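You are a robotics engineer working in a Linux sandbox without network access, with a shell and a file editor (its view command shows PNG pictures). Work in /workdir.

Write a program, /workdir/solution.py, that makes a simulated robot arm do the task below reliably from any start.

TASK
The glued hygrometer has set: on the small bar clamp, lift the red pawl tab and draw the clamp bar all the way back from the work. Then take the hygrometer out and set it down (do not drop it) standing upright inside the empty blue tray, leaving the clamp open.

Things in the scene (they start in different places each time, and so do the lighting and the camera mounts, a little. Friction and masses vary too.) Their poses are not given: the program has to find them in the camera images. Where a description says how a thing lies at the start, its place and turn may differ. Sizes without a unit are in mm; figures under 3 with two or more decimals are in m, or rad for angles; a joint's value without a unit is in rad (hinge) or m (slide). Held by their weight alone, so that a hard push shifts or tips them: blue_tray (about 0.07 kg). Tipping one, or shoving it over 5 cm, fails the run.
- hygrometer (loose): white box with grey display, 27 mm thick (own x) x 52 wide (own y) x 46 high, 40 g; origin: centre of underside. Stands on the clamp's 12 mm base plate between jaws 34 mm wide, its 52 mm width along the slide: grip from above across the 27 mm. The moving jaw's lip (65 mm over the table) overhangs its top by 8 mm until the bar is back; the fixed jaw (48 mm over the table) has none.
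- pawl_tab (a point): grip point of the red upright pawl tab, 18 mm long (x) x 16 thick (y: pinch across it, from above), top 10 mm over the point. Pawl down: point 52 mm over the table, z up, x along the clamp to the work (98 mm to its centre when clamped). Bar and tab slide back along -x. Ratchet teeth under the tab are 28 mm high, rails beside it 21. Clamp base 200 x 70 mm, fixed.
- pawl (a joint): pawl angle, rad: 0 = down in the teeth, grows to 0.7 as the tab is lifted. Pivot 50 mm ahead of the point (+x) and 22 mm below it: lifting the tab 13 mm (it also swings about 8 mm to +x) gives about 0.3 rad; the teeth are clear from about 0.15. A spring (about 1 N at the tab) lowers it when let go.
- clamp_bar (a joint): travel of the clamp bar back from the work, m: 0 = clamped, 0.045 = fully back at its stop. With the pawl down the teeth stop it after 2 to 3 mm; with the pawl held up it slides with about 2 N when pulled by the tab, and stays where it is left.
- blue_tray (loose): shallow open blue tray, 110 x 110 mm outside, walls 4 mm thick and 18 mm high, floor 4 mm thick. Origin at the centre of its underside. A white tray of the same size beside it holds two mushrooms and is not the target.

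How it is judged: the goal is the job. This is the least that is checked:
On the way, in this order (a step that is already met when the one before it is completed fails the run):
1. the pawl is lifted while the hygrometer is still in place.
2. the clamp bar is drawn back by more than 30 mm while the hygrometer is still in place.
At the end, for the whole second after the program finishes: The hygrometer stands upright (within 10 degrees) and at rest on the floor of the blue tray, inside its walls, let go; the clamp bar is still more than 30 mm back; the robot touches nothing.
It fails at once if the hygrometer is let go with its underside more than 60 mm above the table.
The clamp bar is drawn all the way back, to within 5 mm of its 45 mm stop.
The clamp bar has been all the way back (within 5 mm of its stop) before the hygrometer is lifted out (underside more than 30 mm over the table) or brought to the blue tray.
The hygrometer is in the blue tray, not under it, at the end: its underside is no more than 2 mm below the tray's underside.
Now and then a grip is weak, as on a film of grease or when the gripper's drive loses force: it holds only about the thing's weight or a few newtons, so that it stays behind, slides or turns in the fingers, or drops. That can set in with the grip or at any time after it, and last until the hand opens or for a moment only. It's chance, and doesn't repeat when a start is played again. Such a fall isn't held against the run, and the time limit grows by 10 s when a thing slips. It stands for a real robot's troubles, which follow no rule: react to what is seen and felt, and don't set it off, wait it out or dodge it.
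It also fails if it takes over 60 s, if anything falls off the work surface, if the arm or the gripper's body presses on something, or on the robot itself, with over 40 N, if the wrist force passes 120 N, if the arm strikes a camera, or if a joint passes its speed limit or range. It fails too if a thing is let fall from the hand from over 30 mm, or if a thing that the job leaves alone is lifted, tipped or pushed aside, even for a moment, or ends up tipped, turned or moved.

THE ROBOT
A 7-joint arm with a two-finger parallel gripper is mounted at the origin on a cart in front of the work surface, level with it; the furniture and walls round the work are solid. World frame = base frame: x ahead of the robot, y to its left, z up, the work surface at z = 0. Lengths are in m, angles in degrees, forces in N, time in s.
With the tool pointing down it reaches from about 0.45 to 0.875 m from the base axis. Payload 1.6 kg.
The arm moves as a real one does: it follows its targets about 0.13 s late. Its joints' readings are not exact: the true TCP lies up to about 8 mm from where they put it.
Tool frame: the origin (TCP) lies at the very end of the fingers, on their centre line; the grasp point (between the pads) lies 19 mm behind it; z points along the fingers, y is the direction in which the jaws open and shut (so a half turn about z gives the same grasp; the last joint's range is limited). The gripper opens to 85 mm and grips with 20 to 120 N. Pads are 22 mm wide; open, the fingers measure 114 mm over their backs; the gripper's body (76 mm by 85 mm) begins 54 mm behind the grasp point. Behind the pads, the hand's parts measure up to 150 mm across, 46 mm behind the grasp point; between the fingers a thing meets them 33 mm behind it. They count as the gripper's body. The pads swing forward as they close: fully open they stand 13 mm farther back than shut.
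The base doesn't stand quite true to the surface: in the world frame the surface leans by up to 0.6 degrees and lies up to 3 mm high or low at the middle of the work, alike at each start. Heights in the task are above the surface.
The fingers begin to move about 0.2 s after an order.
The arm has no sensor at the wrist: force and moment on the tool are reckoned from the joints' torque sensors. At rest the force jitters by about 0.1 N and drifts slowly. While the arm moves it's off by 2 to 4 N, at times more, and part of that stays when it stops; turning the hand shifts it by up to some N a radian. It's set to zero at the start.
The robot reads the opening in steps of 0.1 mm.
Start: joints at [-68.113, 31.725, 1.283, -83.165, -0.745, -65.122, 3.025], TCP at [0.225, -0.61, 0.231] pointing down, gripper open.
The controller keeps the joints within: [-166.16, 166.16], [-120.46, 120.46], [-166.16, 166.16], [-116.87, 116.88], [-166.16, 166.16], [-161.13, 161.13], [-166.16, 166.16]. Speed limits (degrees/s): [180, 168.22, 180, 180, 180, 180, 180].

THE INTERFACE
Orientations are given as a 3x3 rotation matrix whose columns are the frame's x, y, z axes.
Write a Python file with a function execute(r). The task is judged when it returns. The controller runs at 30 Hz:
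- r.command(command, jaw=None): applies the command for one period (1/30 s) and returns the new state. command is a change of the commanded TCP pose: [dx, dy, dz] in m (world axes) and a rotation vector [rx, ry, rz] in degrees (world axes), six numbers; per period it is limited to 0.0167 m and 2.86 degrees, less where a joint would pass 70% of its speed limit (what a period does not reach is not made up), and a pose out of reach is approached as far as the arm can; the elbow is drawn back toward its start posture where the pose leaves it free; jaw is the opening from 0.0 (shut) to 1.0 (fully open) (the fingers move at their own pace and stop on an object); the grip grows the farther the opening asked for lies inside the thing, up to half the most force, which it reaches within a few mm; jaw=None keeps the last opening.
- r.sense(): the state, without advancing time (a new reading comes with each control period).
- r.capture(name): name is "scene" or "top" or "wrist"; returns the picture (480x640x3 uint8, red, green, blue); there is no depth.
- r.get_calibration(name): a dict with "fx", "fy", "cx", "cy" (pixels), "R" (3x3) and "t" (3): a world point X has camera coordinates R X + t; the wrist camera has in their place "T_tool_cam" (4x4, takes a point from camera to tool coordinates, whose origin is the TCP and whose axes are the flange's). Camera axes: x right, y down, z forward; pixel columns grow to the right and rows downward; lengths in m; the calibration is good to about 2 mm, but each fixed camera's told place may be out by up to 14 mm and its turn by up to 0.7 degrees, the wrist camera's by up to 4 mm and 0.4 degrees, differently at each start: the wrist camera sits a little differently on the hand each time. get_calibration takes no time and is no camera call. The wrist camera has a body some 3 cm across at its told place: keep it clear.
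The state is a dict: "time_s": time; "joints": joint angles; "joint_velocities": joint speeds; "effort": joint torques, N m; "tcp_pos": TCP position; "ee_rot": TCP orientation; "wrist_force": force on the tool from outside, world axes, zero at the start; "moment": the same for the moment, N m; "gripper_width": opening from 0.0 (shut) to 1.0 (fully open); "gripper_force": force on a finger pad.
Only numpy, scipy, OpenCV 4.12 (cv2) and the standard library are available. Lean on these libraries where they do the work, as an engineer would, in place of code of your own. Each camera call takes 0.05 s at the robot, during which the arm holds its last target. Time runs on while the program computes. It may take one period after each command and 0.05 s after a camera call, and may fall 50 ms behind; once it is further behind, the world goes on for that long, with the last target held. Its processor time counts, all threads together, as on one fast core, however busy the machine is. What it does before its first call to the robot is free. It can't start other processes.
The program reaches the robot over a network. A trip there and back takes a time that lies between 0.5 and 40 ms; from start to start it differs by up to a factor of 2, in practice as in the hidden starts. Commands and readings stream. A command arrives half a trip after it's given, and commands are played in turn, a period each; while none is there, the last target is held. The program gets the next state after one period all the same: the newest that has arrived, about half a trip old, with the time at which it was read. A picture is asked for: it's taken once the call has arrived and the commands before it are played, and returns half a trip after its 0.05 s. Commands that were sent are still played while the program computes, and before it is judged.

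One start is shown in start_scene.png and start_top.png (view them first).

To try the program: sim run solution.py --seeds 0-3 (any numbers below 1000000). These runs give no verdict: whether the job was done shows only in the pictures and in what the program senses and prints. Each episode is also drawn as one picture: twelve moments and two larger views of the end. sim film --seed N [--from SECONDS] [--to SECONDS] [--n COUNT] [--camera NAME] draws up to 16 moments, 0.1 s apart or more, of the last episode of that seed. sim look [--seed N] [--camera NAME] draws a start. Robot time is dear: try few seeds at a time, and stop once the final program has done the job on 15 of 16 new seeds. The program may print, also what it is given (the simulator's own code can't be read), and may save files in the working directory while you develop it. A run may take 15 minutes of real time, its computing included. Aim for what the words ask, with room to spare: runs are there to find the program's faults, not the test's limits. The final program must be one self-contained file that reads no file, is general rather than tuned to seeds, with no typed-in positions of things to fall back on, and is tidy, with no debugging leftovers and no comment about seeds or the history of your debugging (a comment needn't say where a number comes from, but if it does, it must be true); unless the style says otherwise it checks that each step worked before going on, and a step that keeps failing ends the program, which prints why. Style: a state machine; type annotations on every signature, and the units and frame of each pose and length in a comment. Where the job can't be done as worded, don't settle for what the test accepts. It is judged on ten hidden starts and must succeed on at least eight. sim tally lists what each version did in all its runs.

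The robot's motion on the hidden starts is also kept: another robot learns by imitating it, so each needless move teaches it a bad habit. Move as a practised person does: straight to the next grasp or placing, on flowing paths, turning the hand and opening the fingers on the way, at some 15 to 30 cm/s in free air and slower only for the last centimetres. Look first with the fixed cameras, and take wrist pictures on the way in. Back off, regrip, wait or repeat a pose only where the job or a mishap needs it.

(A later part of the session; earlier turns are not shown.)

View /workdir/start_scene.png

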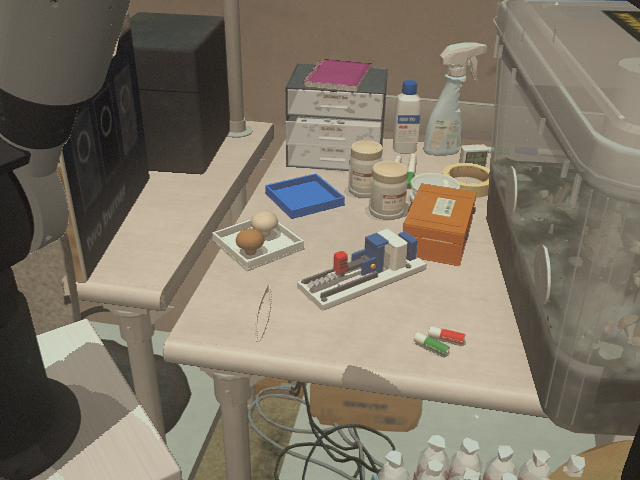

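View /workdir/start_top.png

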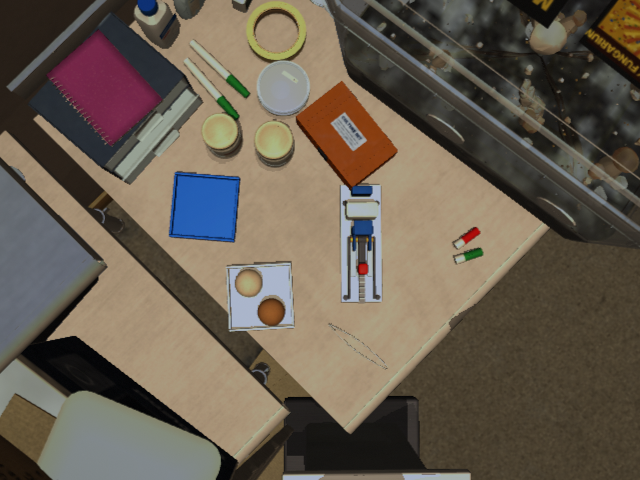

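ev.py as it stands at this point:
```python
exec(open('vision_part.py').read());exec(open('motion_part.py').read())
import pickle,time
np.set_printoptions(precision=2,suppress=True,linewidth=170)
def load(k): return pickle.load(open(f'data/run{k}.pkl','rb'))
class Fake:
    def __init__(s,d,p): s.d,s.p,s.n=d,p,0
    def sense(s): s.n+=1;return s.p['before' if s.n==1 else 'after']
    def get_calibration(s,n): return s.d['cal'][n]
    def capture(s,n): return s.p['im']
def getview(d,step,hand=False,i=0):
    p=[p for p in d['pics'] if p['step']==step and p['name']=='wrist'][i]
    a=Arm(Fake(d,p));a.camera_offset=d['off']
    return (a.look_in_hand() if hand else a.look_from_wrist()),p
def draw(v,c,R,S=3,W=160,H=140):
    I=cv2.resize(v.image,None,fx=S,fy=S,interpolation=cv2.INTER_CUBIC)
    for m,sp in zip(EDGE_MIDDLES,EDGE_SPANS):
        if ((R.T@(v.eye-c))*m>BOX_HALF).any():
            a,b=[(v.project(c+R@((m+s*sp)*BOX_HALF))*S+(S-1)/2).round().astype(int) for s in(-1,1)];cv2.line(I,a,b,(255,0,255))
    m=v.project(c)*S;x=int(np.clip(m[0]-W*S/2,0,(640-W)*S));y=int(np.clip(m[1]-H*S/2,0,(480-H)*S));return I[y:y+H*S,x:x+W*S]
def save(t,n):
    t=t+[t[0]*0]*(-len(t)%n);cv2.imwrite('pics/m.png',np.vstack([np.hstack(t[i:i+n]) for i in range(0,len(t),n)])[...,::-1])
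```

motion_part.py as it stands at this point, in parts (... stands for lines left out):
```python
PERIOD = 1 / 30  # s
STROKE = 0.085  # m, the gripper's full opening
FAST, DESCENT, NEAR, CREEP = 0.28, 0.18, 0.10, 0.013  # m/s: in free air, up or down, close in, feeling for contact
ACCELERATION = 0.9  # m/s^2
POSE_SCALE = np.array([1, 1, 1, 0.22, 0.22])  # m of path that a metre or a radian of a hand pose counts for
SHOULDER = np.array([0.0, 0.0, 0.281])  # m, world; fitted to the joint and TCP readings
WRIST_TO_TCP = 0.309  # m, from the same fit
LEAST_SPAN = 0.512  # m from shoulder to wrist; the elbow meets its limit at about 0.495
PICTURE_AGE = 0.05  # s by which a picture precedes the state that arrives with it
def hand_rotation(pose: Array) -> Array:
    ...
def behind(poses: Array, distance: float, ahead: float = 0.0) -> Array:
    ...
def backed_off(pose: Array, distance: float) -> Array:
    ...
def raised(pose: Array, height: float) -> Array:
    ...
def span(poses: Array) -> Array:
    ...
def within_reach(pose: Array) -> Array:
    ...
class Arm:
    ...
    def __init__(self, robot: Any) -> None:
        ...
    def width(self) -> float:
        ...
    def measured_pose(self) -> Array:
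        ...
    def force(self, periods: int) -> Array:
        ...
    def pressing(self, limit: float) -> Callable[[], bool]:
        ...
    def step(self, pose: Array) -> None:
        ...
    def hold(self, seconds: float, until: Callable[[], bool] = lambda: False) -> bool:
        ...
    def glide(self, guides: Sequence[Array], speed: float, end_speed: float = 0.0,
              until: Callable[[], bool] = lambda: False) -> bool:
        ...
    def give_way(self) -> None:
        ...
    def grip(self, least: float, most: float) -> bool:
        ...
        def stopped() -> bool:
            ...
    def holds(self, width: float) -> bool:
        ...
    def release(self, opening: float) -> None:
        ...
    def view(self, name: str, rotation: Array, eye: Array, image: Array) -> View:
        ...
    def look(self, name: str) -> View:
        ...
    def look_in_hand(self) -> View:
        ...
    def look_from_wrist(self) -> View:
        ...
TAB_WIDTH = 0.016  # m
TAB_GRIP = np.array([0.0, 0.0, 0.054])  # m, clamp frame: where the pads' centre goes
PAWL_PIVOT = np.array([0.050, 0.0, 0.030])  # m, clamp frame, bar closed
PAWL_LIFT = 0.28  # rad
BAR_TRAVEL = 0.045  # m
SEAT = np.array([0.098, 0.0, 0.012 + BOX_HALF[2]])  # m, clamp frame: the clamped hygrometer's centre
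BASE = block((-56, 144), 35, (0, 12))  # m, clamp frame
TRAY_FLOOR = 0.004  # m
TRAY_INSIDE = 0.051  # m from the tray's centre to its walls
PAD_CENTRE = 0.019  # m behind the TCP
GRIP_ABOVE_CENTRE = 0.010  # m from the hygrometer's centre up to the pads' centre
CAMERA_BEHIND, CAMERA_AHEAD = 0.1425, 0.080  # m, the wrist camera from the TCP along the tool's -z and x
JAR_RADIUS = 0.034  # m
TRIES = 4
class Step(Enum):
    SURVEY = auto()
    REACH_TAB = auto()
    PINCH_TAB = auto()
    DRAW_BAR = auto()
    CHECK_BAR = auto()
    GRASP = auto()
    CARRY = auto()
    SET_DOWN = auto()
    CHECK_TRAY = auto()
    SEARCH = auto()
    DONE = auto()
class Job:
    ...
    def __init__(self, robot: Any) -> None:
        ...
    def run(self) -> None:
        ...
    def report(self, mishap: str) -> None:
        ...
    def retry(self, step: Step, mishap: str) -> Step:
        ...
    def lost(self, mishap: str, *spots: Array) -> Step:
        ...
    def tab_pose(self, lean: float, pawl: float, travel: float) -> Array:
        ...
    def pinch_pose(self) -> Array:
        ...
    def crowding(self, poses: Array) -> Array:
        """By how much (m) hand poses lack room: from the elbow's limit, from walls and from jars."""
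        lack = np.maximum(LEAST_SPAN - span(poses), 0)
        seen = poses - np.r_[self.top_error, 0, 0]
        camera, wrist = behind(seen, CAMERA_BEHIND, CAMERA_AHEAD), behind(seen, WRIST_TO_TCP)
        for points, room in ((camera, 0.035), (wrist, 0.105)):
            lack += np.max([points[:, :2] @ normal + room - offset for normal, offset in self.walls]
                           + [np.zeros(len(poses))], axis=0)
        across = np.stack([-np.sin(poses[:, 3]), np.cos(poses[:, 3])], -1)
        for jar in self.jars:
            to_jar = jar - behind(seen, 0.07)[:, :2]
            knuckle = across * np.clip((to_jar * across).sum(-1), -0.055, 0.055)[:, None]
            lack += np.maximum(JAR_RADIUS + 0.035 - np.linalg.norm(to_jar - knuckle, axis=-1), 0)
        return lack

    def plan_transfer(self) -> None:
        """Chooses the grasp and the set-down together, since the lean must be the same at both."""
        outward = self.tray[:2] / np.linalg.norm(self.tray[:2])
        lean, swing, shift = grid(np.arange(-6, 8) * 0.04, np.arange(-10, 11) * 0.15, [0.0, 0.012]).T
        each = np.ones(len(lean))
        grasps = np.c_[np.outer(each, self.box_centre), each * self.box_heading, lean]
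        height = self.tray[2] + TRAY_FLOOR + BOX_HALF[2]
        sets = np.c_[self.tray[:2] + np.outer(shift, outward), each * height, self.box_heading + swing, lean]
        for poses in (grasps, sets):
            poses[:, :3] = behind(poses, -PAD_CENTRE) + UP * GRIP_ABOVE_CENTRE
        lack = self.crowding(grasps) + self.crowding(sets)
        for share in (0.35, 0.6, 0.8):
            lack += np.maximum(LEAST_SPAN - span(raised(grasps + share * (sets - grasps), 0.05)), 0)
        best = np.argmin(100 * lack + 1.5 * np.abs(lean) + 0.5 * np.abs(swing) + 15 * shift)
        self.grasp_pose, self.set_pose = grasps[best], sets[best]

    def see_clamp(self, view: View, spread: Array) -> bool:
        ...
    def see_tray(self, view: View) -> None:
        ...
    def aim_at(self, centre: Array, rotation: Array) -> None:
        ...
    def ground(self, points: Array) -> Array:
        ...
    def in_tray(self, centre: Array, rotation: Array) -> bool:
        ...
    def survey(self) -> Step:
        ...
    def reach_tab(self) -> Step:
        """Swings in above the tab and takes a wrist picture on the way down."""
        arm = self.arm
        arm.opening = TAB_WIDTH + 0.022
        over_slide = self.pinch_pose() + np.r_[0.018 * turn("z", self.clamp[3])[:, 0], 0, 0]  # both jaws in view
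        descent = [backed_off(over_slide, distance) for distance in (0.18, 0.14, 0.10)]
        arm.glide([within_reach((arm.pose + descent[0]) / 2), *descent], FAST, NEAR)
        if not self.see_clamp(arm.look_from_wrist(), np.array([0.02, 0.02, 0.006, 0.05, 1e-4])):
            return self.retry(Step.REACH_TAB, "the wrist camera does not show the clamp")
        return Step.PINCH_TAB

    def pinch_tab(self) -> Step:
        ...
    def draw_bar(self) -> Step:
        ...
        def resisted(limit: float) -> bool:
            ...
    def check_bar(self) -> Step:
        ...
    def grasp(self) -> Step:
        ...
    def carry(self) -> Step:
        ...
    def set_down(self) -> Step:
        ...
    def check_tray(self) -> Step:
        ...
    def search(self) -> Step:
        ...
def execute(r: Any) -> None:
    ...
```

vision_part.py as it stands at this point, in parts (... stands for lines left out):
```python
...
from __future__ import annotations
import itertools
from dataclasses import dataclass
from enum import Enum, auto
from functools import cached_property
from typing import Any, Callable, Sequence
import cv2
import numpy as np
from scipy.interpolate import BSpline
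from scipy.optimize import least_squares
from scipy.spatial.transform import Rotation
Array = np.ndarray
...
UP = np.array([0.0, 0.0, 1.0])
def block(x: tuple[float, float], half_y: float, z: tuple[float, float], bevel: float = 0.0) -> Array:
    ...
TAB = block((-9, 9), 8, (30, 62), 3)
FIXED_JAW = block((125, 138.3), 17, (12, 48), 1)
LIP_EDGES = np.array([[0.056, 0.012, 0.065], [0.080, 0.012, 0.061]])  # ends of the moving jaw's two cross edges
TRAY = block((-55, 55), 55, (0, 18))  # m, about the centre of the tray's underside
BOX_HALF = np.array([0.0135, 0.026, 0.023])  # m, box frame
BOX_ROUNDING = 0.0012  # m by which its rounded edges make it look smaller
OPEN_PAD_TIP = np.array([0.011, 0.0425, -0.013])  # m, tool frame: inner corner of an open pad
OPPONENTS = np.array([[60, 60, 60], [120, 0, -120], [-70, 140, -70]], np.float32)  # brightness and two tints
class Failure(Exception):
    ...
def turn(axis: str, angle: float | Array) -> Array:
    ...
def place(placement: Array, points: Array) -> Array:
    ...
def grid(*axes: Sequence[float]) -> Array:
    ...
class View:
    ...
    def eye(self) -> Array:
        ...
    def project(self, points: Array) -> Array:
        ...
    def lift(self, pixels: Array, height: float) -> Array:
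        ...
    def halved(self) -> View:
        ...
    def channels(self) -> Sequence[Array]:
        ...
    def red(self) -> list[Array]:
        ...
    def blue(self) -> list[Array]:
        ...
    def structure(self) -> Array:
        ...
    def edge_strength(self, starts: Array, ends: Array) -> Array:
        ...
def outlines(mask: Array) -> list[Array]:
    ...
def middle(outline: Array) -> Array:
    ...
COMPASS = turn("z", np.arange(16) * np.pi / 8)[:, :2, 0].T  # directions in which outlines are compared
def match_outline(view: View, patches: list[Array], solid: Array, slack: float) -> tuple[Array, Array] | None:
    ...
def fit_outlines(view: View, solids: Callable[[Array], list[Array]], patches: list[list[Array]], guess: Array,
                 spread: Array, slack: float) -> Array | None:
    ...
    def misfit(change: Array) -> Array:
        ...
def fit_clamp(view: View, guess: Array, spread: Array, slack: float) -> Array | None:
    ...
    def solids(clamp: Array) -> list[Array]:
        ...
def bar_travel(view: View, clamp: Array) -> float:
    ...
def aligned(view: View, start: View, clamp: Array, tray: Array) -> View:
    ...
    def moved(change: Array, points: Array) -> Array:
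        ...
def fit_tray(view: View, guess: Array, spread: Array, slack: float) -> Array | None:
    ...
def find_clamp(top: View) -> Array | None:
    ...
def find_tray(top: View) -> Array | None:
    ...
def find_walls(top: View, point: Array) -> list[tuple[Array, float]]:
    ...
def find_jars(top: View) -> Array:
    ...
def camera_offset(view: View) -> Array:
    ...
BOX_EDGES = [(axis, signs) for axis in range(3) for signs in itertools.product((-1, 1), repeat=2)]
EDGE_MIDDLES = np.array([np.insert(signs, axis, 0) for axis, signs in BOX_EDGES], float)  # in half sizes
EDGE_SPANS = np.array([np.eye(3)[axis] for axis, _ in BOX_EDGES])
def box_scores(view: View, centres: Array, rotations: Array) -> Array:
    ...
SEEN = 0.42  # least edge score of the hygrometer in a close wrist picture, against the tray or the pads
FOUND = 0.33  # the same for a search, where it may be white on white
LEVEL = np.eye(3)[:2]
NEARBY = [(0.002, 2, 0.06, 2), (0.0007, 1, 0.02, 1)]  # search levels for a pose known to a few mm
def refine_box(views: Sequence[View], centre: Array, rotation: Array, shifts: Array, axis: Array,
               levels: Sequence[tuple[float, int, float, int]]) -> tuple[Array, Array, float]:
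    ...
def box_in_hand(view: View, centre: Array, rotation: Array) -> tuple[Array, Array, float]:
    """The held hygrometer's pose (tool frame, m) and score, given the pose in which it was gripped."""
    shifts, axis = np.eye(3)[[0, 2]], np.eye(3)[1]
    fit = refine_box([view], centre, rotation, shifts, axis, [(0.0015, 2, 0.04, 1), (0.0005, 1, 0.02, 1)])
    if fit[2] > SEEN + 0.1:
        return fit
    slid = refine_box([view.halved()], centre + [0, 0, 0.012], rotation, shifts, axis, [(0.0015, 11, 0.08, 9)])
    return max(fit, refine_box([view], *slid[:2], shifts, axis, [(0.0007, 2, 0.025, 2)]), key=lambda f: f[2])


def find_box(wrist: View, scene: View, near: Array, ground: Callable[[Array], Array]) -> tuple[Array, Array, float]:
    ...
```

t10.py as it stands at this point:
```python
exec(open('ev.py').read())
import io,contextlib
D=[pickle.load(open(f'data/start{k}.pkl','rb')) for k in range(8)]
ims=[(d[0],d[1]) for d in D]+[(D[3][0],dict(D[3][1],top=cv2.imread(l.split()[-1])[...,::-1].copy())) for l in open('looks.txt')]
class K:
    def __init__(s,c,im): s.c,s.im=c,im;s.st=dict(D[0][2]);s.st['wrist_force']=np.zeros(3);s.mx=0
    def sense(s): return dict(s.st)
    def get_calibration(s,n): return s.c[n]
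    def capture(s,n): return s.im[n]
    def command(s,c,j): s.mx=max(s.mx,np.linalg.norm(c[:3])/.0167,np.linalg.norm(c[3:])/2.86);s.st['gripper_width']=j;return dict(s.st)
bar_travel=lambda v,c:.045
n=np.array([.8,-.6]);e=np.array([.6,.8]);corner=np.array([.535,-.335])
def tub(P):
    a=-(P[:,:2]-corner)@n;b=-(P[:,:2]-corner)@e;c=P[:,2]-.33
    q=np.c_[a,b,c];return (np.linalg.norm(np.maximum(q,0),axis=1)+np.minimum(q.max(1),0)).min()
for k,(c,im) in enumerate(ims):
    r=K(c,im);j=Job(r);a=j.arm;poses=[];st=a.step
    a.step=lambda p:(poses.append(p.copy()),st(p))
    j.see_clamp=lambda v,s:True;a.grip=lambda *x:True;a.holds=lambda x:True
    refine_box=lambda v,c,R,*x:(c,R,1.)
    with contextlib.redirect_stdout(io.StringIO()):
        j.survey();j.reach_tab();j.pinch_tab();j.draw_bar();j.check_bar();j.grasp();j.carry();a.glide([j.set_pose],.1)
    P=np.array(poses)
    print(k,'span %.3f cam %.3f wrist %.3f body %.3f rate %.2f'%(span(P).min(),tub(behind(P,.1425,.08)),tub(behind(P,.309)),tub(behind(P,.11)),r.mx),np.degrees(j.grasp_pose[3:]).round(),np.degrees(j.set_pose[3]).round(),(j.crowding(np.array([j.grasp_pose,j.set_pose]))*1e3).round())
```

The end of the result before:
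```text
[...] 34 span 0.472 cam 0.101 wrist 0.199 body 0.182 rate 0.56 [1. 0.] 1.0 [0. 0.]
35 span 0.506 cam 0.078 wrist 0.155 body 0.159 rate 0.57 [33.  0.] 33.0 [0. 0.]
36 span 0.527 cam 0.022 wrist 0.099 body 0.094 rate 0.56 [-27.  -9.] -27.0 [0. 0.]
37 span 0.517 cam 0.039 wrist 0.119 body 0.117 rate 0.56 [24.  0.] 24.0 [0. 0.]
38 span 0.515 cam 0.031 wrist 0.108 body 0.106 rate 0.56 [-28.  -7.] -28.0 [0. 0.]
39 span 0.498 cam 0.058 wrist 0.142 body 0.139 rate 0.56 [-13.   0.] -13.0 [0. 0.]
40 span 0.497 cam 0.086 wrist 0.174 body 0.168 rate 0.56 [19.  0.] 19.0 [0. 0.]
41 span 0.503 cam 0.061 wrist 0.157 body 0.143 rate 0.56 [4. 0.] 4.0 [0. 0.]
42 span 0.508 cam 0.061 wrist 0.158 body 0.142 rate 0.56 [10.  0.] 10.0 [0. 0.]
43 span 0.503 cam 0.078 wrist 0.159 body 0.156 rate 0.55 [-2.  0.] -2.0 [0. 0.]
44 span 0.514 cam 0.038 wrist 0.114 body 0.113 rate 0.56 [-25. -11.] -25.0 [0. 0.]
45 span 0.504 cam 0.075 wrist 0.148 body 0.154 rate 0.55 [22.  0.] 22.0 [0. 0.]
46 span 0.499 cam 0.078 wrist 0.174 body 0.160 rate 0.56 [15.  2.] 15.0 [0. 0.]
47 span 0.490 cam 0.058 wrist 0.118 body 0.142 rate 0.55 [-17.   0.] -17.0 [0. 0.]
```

```bash
cd /workdir; python3 - <<'E'
s=open('motion_part.py').read()
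def rep(a,b):
    global s
    assert s.count(a)==1,a
    s=s.replace(a,b)
rep("        arm.glide([within_reach((arm.pose + descent[0]) / 2), *descent], FAST, NEAR)\n","""        swing = [within_reach(pose) for pose in np.linspace(arm.pose, descent[0], 7)[1:-1]]
        arm.glide([*swing, *descent], FAST, NEAR)
""")
rep("(camera, 0.035)","(camera, 0.043)");rep("np.arange(-6, 8) * 0.04","np.arange(-8, 8) * 0.04")
open('motion_part.py','w').write(s)
E
python3 t10.py > o.txt; sort -k3 o.txt | head -4;echo; sort -k5 o.txt | head -6
cat > hook_part.py <<'E'


def _hook(job,w):
    # staged mishap: the hand really grips 11 mm higher and 14 degrees leaned, unknown to the job
    arm=job.arm;grasp,plan=job.grasp,job.plan_transfer;keep={}
    def p():
        plan();keep['g']=job.grasp_pose.copy()
        g=job.grasp_pose.copy();pad=behind(g,.019);g[4]+=LEAN;g[:3]=pad;g[:3]=behind(g,-.019)+[0,0,.011];job.grasp_pose=g
    def g():
        out=grasp();job.grasp_pose=keep['g'];return out
    job.plan_transfer,job.grasp=p,g
LEAN=.25
E
cat vision_part.py motion_part.py wrap_part.py hook_part.py > dev.py; sim run dev.py --seeds 6;  sed -i 's/^LEAN=.25/LEAN=-.3/' dev.py; sim run dev.py --seeds 126
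```

```text
11 span 0.464 cam 0.098 wrist 0.175 body 0.179 rate 0.55 [23.  0.] 23.0 [0. 0.]
6 span 0.469 cam 0.084 wrist 0.169 body 0.167 rate 0.56 [1. 5.] 1.0 [0. 0.]
34 span 0.472 cam 0.101 wrist 0.199 body 0.182 rate 0.56 [1. 0.] 1.0 [0. 0.]
26 span 0.478 cam 0.077 wrist 0.183 body 0.158 rate 0.56 [-12.   0.] -12.0 [0. 0.]

36 span 0.527 cam 0.027 wrist 0.099 body 0.098 rate 0.56 [-27. -11.] -27.0 [0. 0.]
21 span 0.517 cam 0.030 wrist 0.102 body 0.108 rate 0.56 [-23. -16.] -23.0 [0. 0.]
2 span 0.518 cam 0.031 wrist 0.092 body 0.097 rate 0.56 [10.  2.] 10.0 [0. 0.]
38 span 0.515 cam 0.036 wrist 0.108 body 0.109 rate 0.56 [-28.  -9.] -28.0 [0. 0.]
20 span 0.514 cam 0.038 wrist 0.103 body 0.118 rate 0.56 [-34.   0.] -34.0 [1. 0.]
44 span 0.514 cam 0.038 wrist 0.114 body 0.116 rate 0.56 [-25. -14.] -25.0 [0. 0.]
seed 6: ran (14.65 s, 0.65 s of it while the program computed)
  peaks (forces smoothed over 0.04 s; joint_speed as a share of its limit): {'wrist_N': 15.04, 'joint_speed': 0.26}
  printed:
    BAR True 44.0
    BOX [98.  2. 35.] 0.0 [0.56, 0.22]
    HAND [ 4.6  0.  29.9] -35.0 0.78
    9.9 s: the hygrometer has shifted in the fingers
    CONTACT [-0.  -0.  -4.3 -0.  -0. ] [ 1.8 -1.   4.8] [425.4  41.5  -2.7  13.3  44. ]
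    END [1.3 1.3 0. ] [-2.   0.9 27. ] 0.28
    12.2 s: the hygrometer is not seen standing where it was put
    FOUND [459.6 224.9  24.5] [[1.0, -0.08, 0.0], [0.08, 1.0, 0.0], [0.0, 0.0, 1.0]] 0.67
    run 15 [('survey', 0.0), ('reach_tab', 0.0), ('pinch_tab', 3.33), ('draw_bar', 4.56), ('check_bar', 6.26), ('grasp', 7.29), ('carry', 8.52), ('set_down', 9.92), ('check_tray', 11.58), ('search', 12.25)] maxj4 115.0 lean [1. 5.] [1. 5.]
seed 6 drawn, picture: /workdir/pics/film_25_6.png
1 run
seed 126: ran (14.82 s, 1.08 s of it while the program computed)
  peaks (forces smoothed over 0.04 s; joint_speed as a share of its limit): {'wrist_N': 20.9, 'joint_speed': 0.49}
  printed:
    BAR True 46.0
    BOX [98.7 -2.7 35. ] -1.1 [0.49, 0.23]
    HAND [-5.3  0.   8.3] -16.9 0.65
    10.1 s: the hygrometer has shifted in the fingers
    CONTACT [ 0.3  0.1  3.8  0.  -0.9] [2.5 1.5 1.8] [443.2  64.7  -5.3   8.8  46. ]
    END [ 4.7 -1.3  0. ] [ 2.2 -1.4 27. ] 0.28
    11.8 s: the hygrometer is not seen standing where it was put
    FOUND [441.2 201.5  24.9] [[1.0, 0.02, 0.0], [-0.02, 1.0, 0.0], [0.0, 0.0, 1.0]] 0.59
    run 16 [('survey', 0.0), ('reach_tab', 0.0), ('pinch_tab', 3.4), ('draw_bar', 4.62), ('check_bar', 6.36), ('grasp', 7.33), ('carry', 8.68), ('set_down', 10.05), ('check_tray', 11.15), ('search', 11.82)] maxj4 116.0 lean [-1.  5.] [-1.  5.]
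seed 126 drawn, picture: /workdir/pics/film_26_126.png
1 run
```

```bash
cd /workdir; cat > t11.py <<'E'
exec(open('ev.py').read())
t=[]
for k in(15,16):
    d=load(k);v,p=getview(d,'set_down',True);g=d['job']['grasp_pose'];A=hand_rotation(g);c,R=A.T@(p['box']-g[:3]),A.T@p['boxR']
    f=box_in_hand(v,c,R);t.append(draw(v,*f[:2],W=200,H=200))
    g2=g.copy();pad=behind(g,.019);g2[4]+=.25 if k==15 else -.3;g2[:3]=pad;g2[:3]=behind(g2,-.019)+[0,0,.011];A=hand_rotation(g2);c2,R2=A.T@(p['box']-g2[:3]),A.T@p['boxR']
    t.append(draw(v,c2,R2,W=200,H=200));f2=refine_box([v],c2,R2,np.eye(3)[[0,2]],np.eye(3)[1],NEARBY);print(f[2],f2[2],(f2[0]-c)*1e3,(c2-c)*1e3)
    J=np.array([l[0]['joints'][3] for l in d['log']]);i=J.argmin();print(J[i],d['log'][i][3],d['log'][i][0]['time_s'],d['log'][i][0]['tcp_pos'])
    JV=np.abs([l[0]['joint_velocities'] for l in d['log']]);i=JV.max(1).argmax();print(JV[i],d['log'][i][3],d['log'][i][0]['time_s'])
save(t,4)
E
python3 t11.py; sed -i 's/    print(k,.span/    print(k,"at",span(P).argmin(),len(P),P[span(P).argmin()]) if k in(6,11,34) else 0\n&/' t10.py; python3 t10.py | grep " at "
```

View /workdir/pics/m.png

```text
0.7783129843088902 0.7755178036493421 [8.01 0.   9.9 ] [6.01 0.   9.9 ]
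-115.04461797128326 pinch_tab 4.2583 [0.42 0.04 0.03]
[ 8.46 27.61  8.76 31.13  2.27 46.77  0.58] carry 8.8833
0.6459568184195693 0.6420447202395174 [-4.68  0.    7.83] [-5.38  0.   10.53]
-116.02350478288753 grasp 8.6167 [0.55 0.06 0.03]
[12.31  2.71  8.78 41.45  5.61 88.14  1.72] carry 9.1167
6 at 330 430 [ 0.39 -0.15  0.12 -0.34  0.09]
11 at 345 449 [ 0.39 -0.13  0.12 -0.11  0.08]
34 at 210 449 [ 0.35 -0.12  0.11 -0.37  0.27]
```

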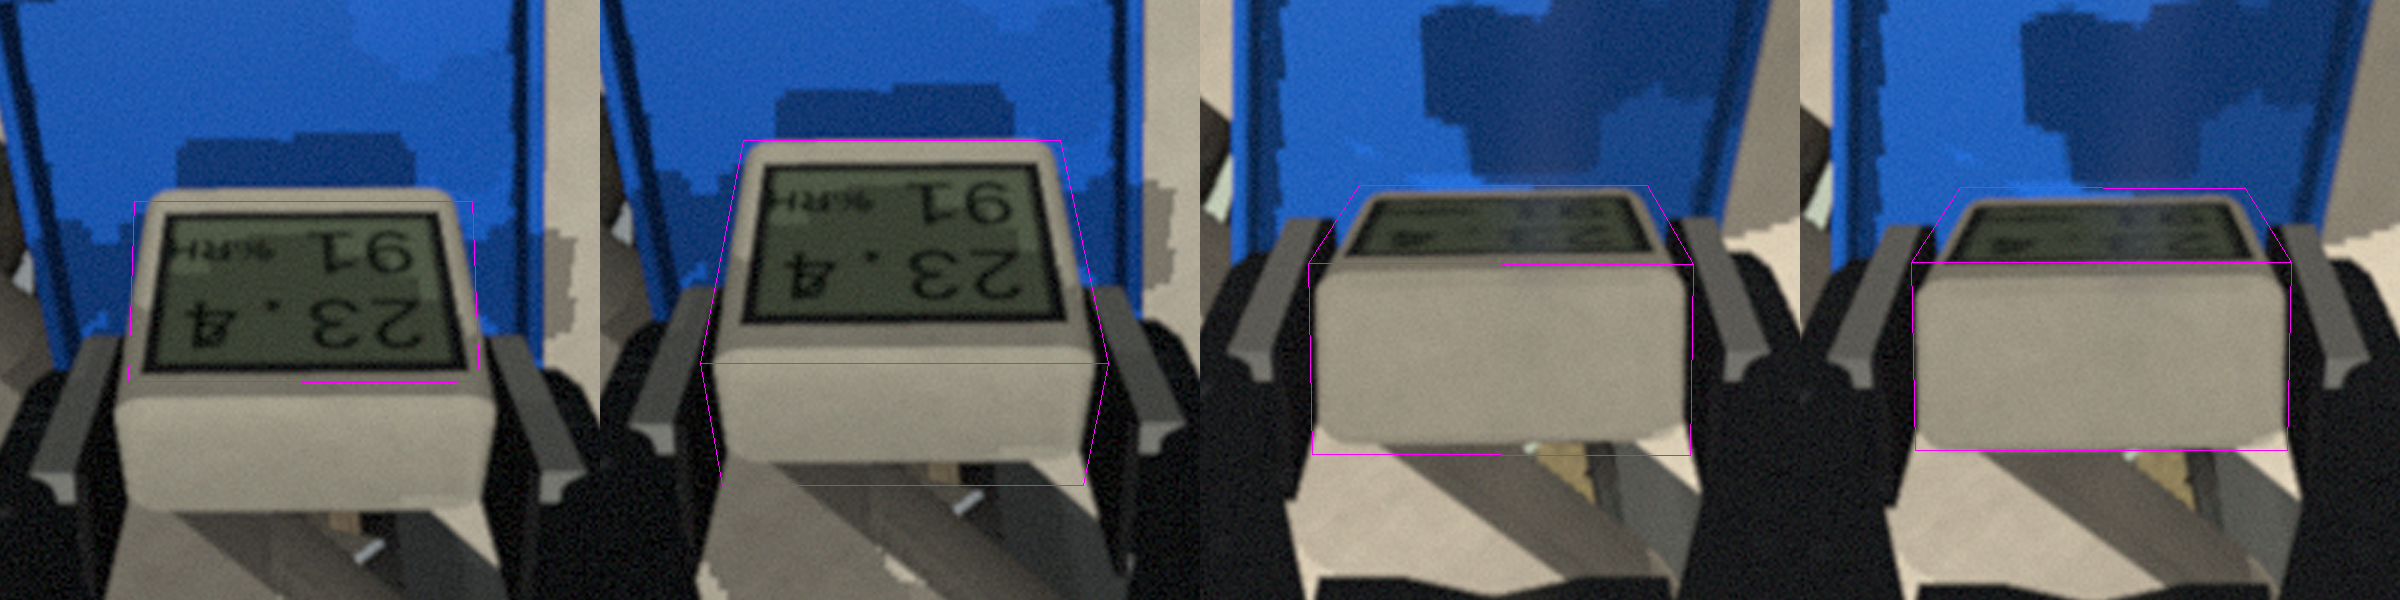

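```bash
cd /workdir; python3 - <<'E'
s=open('vision_part.py').read()
a="centre + [0, 0, 0.012], rotation, shifts, axis, [(0.0015, 11, 0.08, 9)])"
assert a in s
s=s.replace(a,"centre + [0, 0, 0.008], rotation, shifts, axis, [(0.0015, 8, 0.08, 7)])")
s=s.replace("    slid = refine_box(","    # It has slid or turned; more than 2 cm farther out it would have left the pads.\n    slid = refine_box(")
open('vision_part.py','w').write(s)
E
python3 t11.py | grep '^0\.'; sed -i 's/a.holds=lambda x:True/a.holds=lambda x:True;a.give_way=lambda:0/' t10.py; python3 t10.py | grep -v " at " > o.txt; sort -k3 o.txt | head -3;echo; sort -k5 o.txt | head -4; sort -k7 o.txt | head -2
cat vision_part.py motion_part.py | grep -v '# DEV' > solution.py; python3 -m pyflakes solution.py; awk 'length>120{print FILENAME": "FNR}' solution.py; sed -n '/^# -* the job/,$p' solution.py
```

```text
0.7774093747144671 0.7755178036493421 [8.01 0.   9.9 ] [6.01 0.   9.9 ]
0.6438398723763685 0.6420447202395174 [-4.68  0.    7.83] [-5.38  0.   10.53]
24 span 0.512 cam 0.073 wrist 0.140 body 0.144 rate 0.56 [-8.  0.] -8.0 [0. 0.]
28 span 0.512 cam 0.080 wrist 0.195 body 0.160 rate 0.57 [23.  0.] 23.0 [0. 0.]
18 span 0.512 cam 0.088 wrist 0.156 body 0.161 rate 0.56 [-1.  2.] -1.0 [0. 0.]

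36 span 0.544 cam 0.027 wrist 0.099 body 0.098 rate 0.56 [-27. -11.] -27.0 [0. 0.]
38 span 0.516 cam 0.036 wrist 0.108 body 0.109 rate 0.56 [-28.  -9.] -28.0 [0. 0.]
20 span 0.516 cam 0.038 wrist 0.103 body 0.118 rate 0.56 [-34.   0.] -34.0 [1. 0.]
2 span 0.518 cam 0.041 wrist 0.092 body 0.097 rate 0.56 [10.  2.] 10.0 [0. 0.]
2 span 0.518 cam 0.041 wrist 0.092 body 0.097 rate 0.56 [10.  2.] 10.0 [0. 0.]
36 span 0.544 cam 0.027 wrist 0.099 body 0.098 rate 0.56 [-27. -11.] -27.0 [0. 0.]
solution.py: 826
# ---------------------------------------------------------------- the job

TAB_WIDTH = 0.016  # m
TAB_GRIP = np.array([0.0, 0.0, 0.054])  # m, clamp frame: where the pads' centre goes
PAWL_PIVOT = np.array([0.050, 0.0, 0.030])  # m, clamp frame, bar closed
PAWL_LIFT = 0.28  # rad
BAR_TRAVEL = 0.045  # m
SEAT = np.array([0.098, 0.0, 0.012 + BOX_HALF[2]])  # m, clamp frame: the clamped hygrometer's centre
BASE = block((-56, 144), 35, (0, 12))  # m, clamp frame
TRAY_FLOOR = 0.004  # m
TRAY_INSIDE = 0.051  # m from the tray's centre to its walls
PAD_CENTRE = 0.019  # m behind the TCP
GRIP_ABOVE_CENTRE = 0.010  # m from the hygrometer's centre up to the pads' centre
CAMERA_BEHIND, CAMERA_AHEAD = 0.1425, 0.080  # m, the wrist camera from the TCP along the tool's -z and x
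JAR_RADIUS = 0.034  # m
TRIES = 4


class Step(Enum):
    SURVEY = auto()
    REACH_TAB = auto()
    PINCH_TAB = auto()
    DRAW_BAR = auto()
    CHECK_BAR = auto()
    GRASP = auto()
    CARRY = auto()
    SET_DOWN = auto()
    CHECK_TRAY = auto()
    SEARCH = auto()
    DONE = auto()


class Job:
    """The state machine: each step is a method that checks its result and names the next step."""

    def __init__(self, robot: Any) -> None:
        self.arm = Arm(robot)
        self.clamp = np.zeros(5)  # placement, then the bar's travel (m)
        self.tray = np.zeros(4)  # placement
        self.top_error = np.zeros(3)  # m, world: what must be added to places seen by the top camera
        self.walls: list[tuple[Array, float]] = []  # world normal and offset (m), as the top camera sees them
        self.jars = np.zeros((0, 2))  # m, world x and y, as the top camera sees them
        self.start_scene: View | None = None
        self.stop_felt = False  # whether the last pull ended against the bar's stop
        self.box_centre = np.zeros(3)  # m, world
        self.box_rotation = np.eye(3)  # the hygrometer's axes, world
        self.box_heading = 0.0  # the hand's yaw for gripping it
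        self.spots: Sequence[Array] = ()  # hand poses under which a lost hygrometer may be
        self.box_width = 0.0  # m between the pads
        self.grasp_pose = np.zeros(5)  # hand pose at the hygrometer
        self.set_pose = np.zeros(5)  # hand pose with the hygrometer standing in the tray

    def run(self) -> None:
        """Runs the steps until the job is done, or raises Failure."""
        visits = dict.fromkeys(Step, 0)
        step = Step.SURVEY
        while step is not Step.DONE:
            visits[step] += 1
            if visits[step] > TRIES:
                raise Failure(f"{step.name} did not work in {TRIES} tries")
            step = getattr(self, step.name.lower())()

    def report(self, mishap: str) -> None:
        """Prints a mishap with its time."""
        print(f"{self.arm.state['time_s']:.1f} s: {mishap}")

    def retry(self, step: Step, mishap: str) -> Step:
        """Reports a mishap and passes on the step that deals with it."""
        self.report(mishap)
        return step

    def lost(self, mishap: str, *spots: Array) -> Step:
        """Starts a search for the hygrometer under these hand poses."""
        self.spots = spots
        self.arm.speed = 0.0
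        return self.retry(Step.SEARCH, mishap)

    # ---- geometry

    def tab_pose(self, lean: float, pawl: float, travel: float) -> Array:
        """The hand pose that holds the tab, pinched at this lean, at a pawl angle and bar travel (m)."""
        pads = PAWL_PIVOT + turn("y", pawl) @ (TAB_GRIP - PAWL_PIVOT) - [travel, 0.0, 0.0]
        return backed_off(np.r_[place(self.clamp, pads), self.clamp[3], lean + pawl], -PAD_CENTRE)

    def pinch_pose(self) -> Array:
        """The hand pose at the tab, as upright as the arm's reach over the whole pull allows."""
        for lean in np.arange(0.0, 0.6, 0.02):
            ends = np.array([self.tab_pose(lean, 0.0, self.clamp[4]), self.tab_pose(lean, PAWL_LIFT, BAR_TRAVEL)])
            if span(ends).min() >= LEAST_SPAN:
                return ends[0]
        raise Failure("the tab is out of reach")

    def crowding(self, poses: Array) -> Array:
        """By how much (m) hand poses lack room: from the elbow's limit, from walls and from jars."""
        lack = np.maximum(LEAST_SPAN - span(poses), 0)
        seen = poses - np.r_[self.top_error, 0, 0]
        camera, wrist = behind(seen, CAMERA_BEHIND, CAMERA_AHEAD), behind(seen, WRIST_TO_TCP)
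        for points, room in ((camera, 0.043), (wrist, 0.105)):
            lack += np.max([points[:, :2] @ normal + room - offset for normal, offset in self.walls]
                           + [np.zeros(len(poses))], axis=0)
        across = np.stack([-np.sin(poses[:, 3]), np.cos(poses[:, 3])], -1)
        for jar in self.jars:
            to_jar = jar - behind(seen, 0.07)[:, :2]
            knuckle = across * np.clip((to_jar * across).sum(-1), -0.055, 0.055)[:, None]
            lack += np.maximum(JAR_RADIUS + 0.035 - np.linalg.norm(to_jar - knuckle, axis=-1), 0)
        return lack

    def plan_transfer(self) -> None:
        """Chooses the grasp and the set-down together, since the lean must be the same at both."""
        outward = self.tray[:2] / np.linalg.norm(self.tray[:2])
        lean, swing, shift = grid(np.arange(-8, 8) * 0.04, np.arange(-10, 11) * 0.15, [0.0, 0.012]).T
        each = np.ones(len(lean))
        grasps = np.c_[np.outer(each, self.box_centre), each * self.box_heading, lean]
        height = self.tray[2] + TRAY_FLOOR + BOX_HALF[2]
        sets = np.c_[self.tray[:2] + np.outer(shift, outward), each * height, self.box_heading + swing, lean]
        for poses in (grasps, sets):
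            poses[:, :3] = behind(poses, -PAD_CENTRE) + UP * GRIP_ABOVE_CENTRE
        lack = self.crowding(grasps) + self.crowding(sets)
        for share in (0.35, 0.6, 0.8):
            lack += np.maximum(LEAST_SPAN - span(raised(grasps + share * (sets - grasps), 0.05)), 0)
        best = np.argmin(100 * lack + 1.5 * np.abs(lean) + 0.5 * np.abs(swing) + 15 * shift)
        self.grasp_pose, self.set_pose = grasps[best], sets[best]

    def see_clamp(self, view: View, spread: Array) -> bool:
        """Corrects the clamp, and with it what the top camera saw, by a wrist picture."""
        fit = fit_clamp(view, self.clamp, spread, 90.0)
        if fit is None:
            return False
        shift = fit[:3] - self.clamp[:3]
        self.top_error += shift
        self.tray[:3] += shift
        self.clamp = fit
        return True

    def see_tray(self, view: View) -> None:
        """Corrects the tray by a wrist picture, if that shows it."""
        fit = fit_tray(view, self.tray, np.array([0.005, 0.005, 0.001, 0.05]), 20.0)
        if fit is not None:
            self.tray = fit

    def aim_at(self, centre: Array, rotation: Array) -> None:
        """Takes a standing hygrometer's world pose, and picks the grip that needs the least turning."""
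        yaw = np.arctan2(rotation[1, 0], rotation[0, 0])
        self.box_centre, self.box_rotation = centre, rotation
        self.box_heading = yaw + round((self.arm.pose[3] - yaw) / (np.pi / 2)) * np.pi / 2

    def ground(self, points: Array) -> Array:
        """Height (world, m) of what a thing rests on at these world x, y: clamp base, tray floor or table."""
        in_clamp = (points - self.clamp[:2]) @ turn("z", self.clamp[3])[:2, :2]
        in_tray = (points - self.tray[:2]) @ turn("z", self.tray[3])[:2, :2]
        on_base = np.all(np.abs(in_clamp - BASE.mean(0)[:2]) < np.ptp(BASE, axis=0)[:2] / 2, axis=1)
        on_floor = np.all(np.abs(in_tray) < TRAY_INSIDE, axis=1)
        on_slide = (np.abs(in_clamp - [-0.005, 0.0]) < [0.055, 0.035]).all(1)
        heights = [np.nan, self.clamp[2] + BASE[:, 2].max(), self.tray[2] + TRAY_FLOOR]
        return np.select([on_slide, on_base, on_floor], heights, self.clamp[2])

    def in_tray(self, centre: Array, rotation: Array) -> bool:
        """Whether the hygrometer, at this world pose, is inside the tray's walls."""
        to_tray = turn("z", -self.tray[3])
        reach = np.abs(to_tray @ (centre - self.tray[:3])) + np.abs(to_tray @ rotation) @ BOX_HALF
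        return bool(np.all(reach[:2] < TRAY_INSIDE + 0.002))

    # ---- steps

    def survey(self) -> Step:
        """Finds the clamp, the tray and the obstacles from above, and calibrates the wrist camera."""
        top = self.arm.look("top")
        clamp, tray = find_clamp(top), find_tray(top)
        if clamp is None or tray is None:
            return self.retry(Step.SURVEY, "the top camera does not show both the clamp and the blue tray")
        self.clamp, self.tray = clamp, tray
        self.walls = find_walls(top, place(clamp, SEAT))
        jars = find_jars(top)
        self.jars = jars[np.linalg.norm(jars - tray[:2], axis=1) > 0.075]
        self.start_scene = self.arm.look("scene")
        self.arm.camera_offset = camera_offset(self.arm.look_in_hand())
        return Step.REACH_TAB

    def reach_tab(self) -> Step:
        """Swings in above the tab and takes a wrist picture on the way down."""
        arm = self.arm
        arm.opening = TAB_WIDTH + 0.022
        over_slide = self.pinch_pose() + np.r_[0.018 * turn("z", self.clamp[3])[:, 0], 0, 0]  # both jaws in view
        descent = [backed_off(over_slide, distance) for distance in (0.18, 0.14, 0.10)]
        swing = [within_reach(pose) for pose in np.linspace(arm.pose, descent[0], 7)[1:-1]]
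        arm.glide([*swing, *descent], FAST, NEAR)
        if not self.see_clamp(arm.look_from_wrist(), np.array([0.02, 0.02, 0.006, 0.05, 1e-4])):
            return self.retry(Step.REACH_TAB, "the wrist camera does not show the clamp")
        return Step.PINCH_TAB

    def pinch_tab(self) -> Step:
        """Comes down astride the tab and pinches it."""
        arm = self.arm
        arm.opening = TAB_WIDTH + 0.022
        pinch = self.pinch_pose()
        if arm.glide([backed_off(pinch, 0.06), backed_off(pinch, 0.03), pinch], DESCENT, until=arm.pressing(12)):
            arm.give_way()
            return self.retry(Step.CHECK_BAR, "the hand met something on its way down to the tab")
        if not arm.grip(TAB_WIDTH, TAB_WIDTH):
            return self.retry(Step.CHECK_BAR, "the fingers missed the tab")
        return Step.DRAW_BAR

    def draw_bar(self) -> Step:
        """Lifts the pawl about its pivot and pulls the bar back until its stop is felt."""
        arm, lean, travel = self.arm, self.arm.pose[4], self.clamp[4]
        forward = turn("z", self.clamp[3])[:, 0]
        near_stop = max(BAR_TRAVEL - 0.002, travel + 0.001)
        guides = [(0.4 * PAWL_LIFT, travel), (0.8 * PAWL_LIFT, travel), (PAWL_LIFT, travel + 0.001),
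                  (PAWL_LIFT, (travel + near_stop) / 2), (PAWL_LIFT, near_stop)]
        resting = arm.force(2) @ forward

        def resisted(limit: float) -> bool:
            return not arm.holds(TAB_WIDTH) or arm.force(1) @ forward - resting > limit

        broke_off = arm.glide([self.tab_pose(lean, *guide) for guide in guides], 0.08, 0.025, lambda: resisted(16))
        at_stop = not broke_off and arm.glide([self.tab_pose(lean, PAWL_LIFT, BAR_TRAVEL + 0.012)], 0.025,
                                              until=lambda: resisted(8))
        self.stop_felt = at_stop and arm.holds(TAB_WIDTH)
        arm.opening = TAB_WIDTH + 0.022
        if not self.stop_felt:
            arm.give_way()
        return Step.CHECK_BAR

    def check_bar(self) -> Step:
        """Lets the tab go, heads for the hygrometer, and checks by a picture on the way that the bar is back."""
        arm = self.arm
        arm.release(2 * BOX_HALF[1] + 0.022)
        start = arm.pose
        lookout = within_reach(np.r_[place(self.clamp, np.array([0.04, 0.0, 0.095])), self.clamp[3], 0.12])
        arm.glide([backed_off(start, 0.03), lookout + (start - lookout) * [0.4, 0.4, 0, 0.4, 0.4], lookout], FAST, NEAR)
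        view = arm.look_from_wrist()
        self.clamp[4] = BAR_TRAVEL * 2 / 3
        if not self.see_clamp(view, np.array([0.002, 0.002, 0.0005, 0.02, 0.05])):
            return self.retry(Step.CHECK_BAR, "the wrist camera does not show the clamp")
        self.clamp[4] = max(bar_travel(view, self.clamp), 0.0)
        if self.clamp[4] < BAR_TRAVEL - (0.004 if self.stop_felt else 0.0025):
            return self.retry(Step.PINCH_TAB, f"the bar is only {self.clamp[4] * 1000:.0f} mm back")
        seat = place(self.clamp, SEAT)
        fits = [refine_box([view], seat, turn("z", self.clamp[3] + quarter), LEVEL, UP, NEARBY)
                for quarter in (0.0, np.pi / 2)]
        centre, rotation, score = max(fits, key=lambda fit: fit[2])
        self.aim_at(centre, rotation)
        return Step.GRASP

    def grasp(self) -> Step:
        """Comes down astride the hygrometer and grips it."""
        arm = self.arm
        self.plan_transfer()
        goal = self.grasp_pose
        above = raised(goal, max(arm.pose[2] - goal[2], 0.05))
        guides = [(arm.pose + 2 * above) / 3, raised(goal, 0.04), raised(goal, 0.02), goal]
        if arm.glide(guides, DESCENT, until=arm.pressing(12)):
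            arm.give_way()
            return self.lost("the hand met something on its way down", goal)
        if not arm.grip(2 * BOX_HALF[0], 2 * BOX_HALF[1]):
            return self.lost("the fingers missed the hygrometer", goal)
        self.box_width = arm.width
        across_width = arm.width > BOX_HALF[0] + BOX_HALF[1]
        self.box_rotation = turn("z", goal[3] + (0.0 if across_width else np.pi / 2))  # squared by the pads
        return Step.CARRY

    def carry(self) -> Step:
        """Lifts the hygrometer out and carries it to just above the tray."""
        arm, start, end = self.arm, self.grasp_pose, self.set_pose
        route = np.linspace(start[:2], end[:2], 30) - self.top_error[:2]
        past_jar = any(np.linalg.norm(route - jar, axis=1).min() < JAR_RADIUS + 0.05 for jar in self.jars)
        level = end[2] + (0.125 if past_jar else 0.08)
        guides = [start + share * (end - start) for share in (0, 0.25, 0.75, 1)]
        guides = [raised(start, 0.035), *(raised(pose, level - pose[2]) for pose in guides), raised(end, 0.04)]
        if arm.glide(guides, FAST, NEAR, lambda: not arm.holds(self.box_width)):
            return self.lost("the hygrometer slipped out of the fingers", arm.measured_pose())
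        return Step.SET_DOWN

    def set_down(self) -> Step:
        """Sees how the hygrometer sits in the hand, lowers it until the floor is felt, and lets go."""
        arm, axes = self.arm, hand_rotation(self.grasp_pose)
        gripped = axes.T @ (self.box_centre - self.grasp_pose[:3]), axes.T @ self.box_rotation
        centre, rotation, score = box_in_hand(arm.look_in_hand(), *gripped)
        tipped = Rotation.from_matrix(rotation @ gripped[1].T).as_rotvec()[1]
        if score < SEEN and arm.state["gripper_force"] < 1:
            return self.lost("the hygrometer is not in the hand", arm.pose, (arm.pose + self.grasp_pose) / 2, self.grasp_pose)
        goal = self.set_pose
        if score >= SEEN and (abs(tipped) > 0.12 or np.linalg.norm(centre - gripped[0]) > 0.005):
            self.report("the hygrometer has shifted in the fingers")
            spot = goal[:3] + hand_rotation(goal) @ gripped[0]
            goal = within_reach(goal + [0, 0, 0, 0, np.clip(tipped, -0.4, 0.4)])
            depth = np.abs((hand_rotation(goal) @ rotation)[2]) @ BOX_HALF
            goal[:3] = spot + UP * (depth - BOX_HALF[2]) - hand_rotation(goal) @ centre
        speed = NEAR if score >= SEEN else 2 * CREEP
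        if not arm.glide([raised(goal, 0.018), raised(goal, 0.007)], speed, CREEP, arm.pressing(12)):
            arm.glide([raised(goal, -0.006)], CREEP, until=arm.pressing(5))
        self.box_centre = goal[:3] + hand_rotation(goal) @ centre
        self.box_rotation = turn("z", goal[3] - self.grasp_pose[3]) @ self.box_rotation
        arm.opening = self.box_width + 0.016
        arm.give_way()
        arm.release(self.box_width + 0.016)
        return Step.CHECK_TRAY

    def check_tray(self) -> Step:
        """Withdraws, and checks by a picture that the hygrometer stands in the tray."""
        arm = self.arm
        arm.glide([raised(arm.pose, 0.085)], DESCENT)
        view = arm.look_from_wrist()
        self.see_tray(view)
        guess = np.r_[self.box_centre[:2], self.tray[2] + TRAY_FLOOR + BOX_HALF[2]]
        centre, rotation, score = refine_box([view], guess, self.box_rotation, LEVEL, UP, NEARBY)
        if score < SEEN or not self.in_tray(centre, rotation):
            return self.lost("the hygrometer is not seen standing where it was put", arm.pose)
        return Step.DONE

    def search(self) -> Step:
        """Looks for the hygrometer from above the places where it may have been lost."""
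        arm = self.arm
        arm.release(2 * BOX_HALF[1] + 0.022)
        for spot in self.spots:
            lookout = within_reach(raised(spot, self.clamp[2] + 0.13 - spot[2]))
            arm.glide([raised(arm.pose, 0.6 * (lookout[2] - arm.pose[2])), lookout], DESCENT)
            view = arm.look_from_wrist()
            self.see_tray(view)
            scene = aligned(arm.look("scene"), self.start_scene, self.clamp, self.tray)
            centre, rotation, score = find_box(view, scene, spot[:2], self.ground)
            if score < FOUND:
                continue
            if abs(rotation[2, 2]) < 0.9:
                raise Failure("the hygrometer has fallen over, and this program cannot right it")
            if self.in_tray(centre, rotation):
                return Step.DONE
            self.aim_at(centre, rotation)
            return Step.GRASP
        raise Failure("the hygrometer is not to be found standing near where it was lost")


def execute(r: Any) -> None:
    """Does the job, or prints why it could not."""
    try:
        Job(r).run()
    except Failure as failure:
        print(f"Stopped: {failure}")
```

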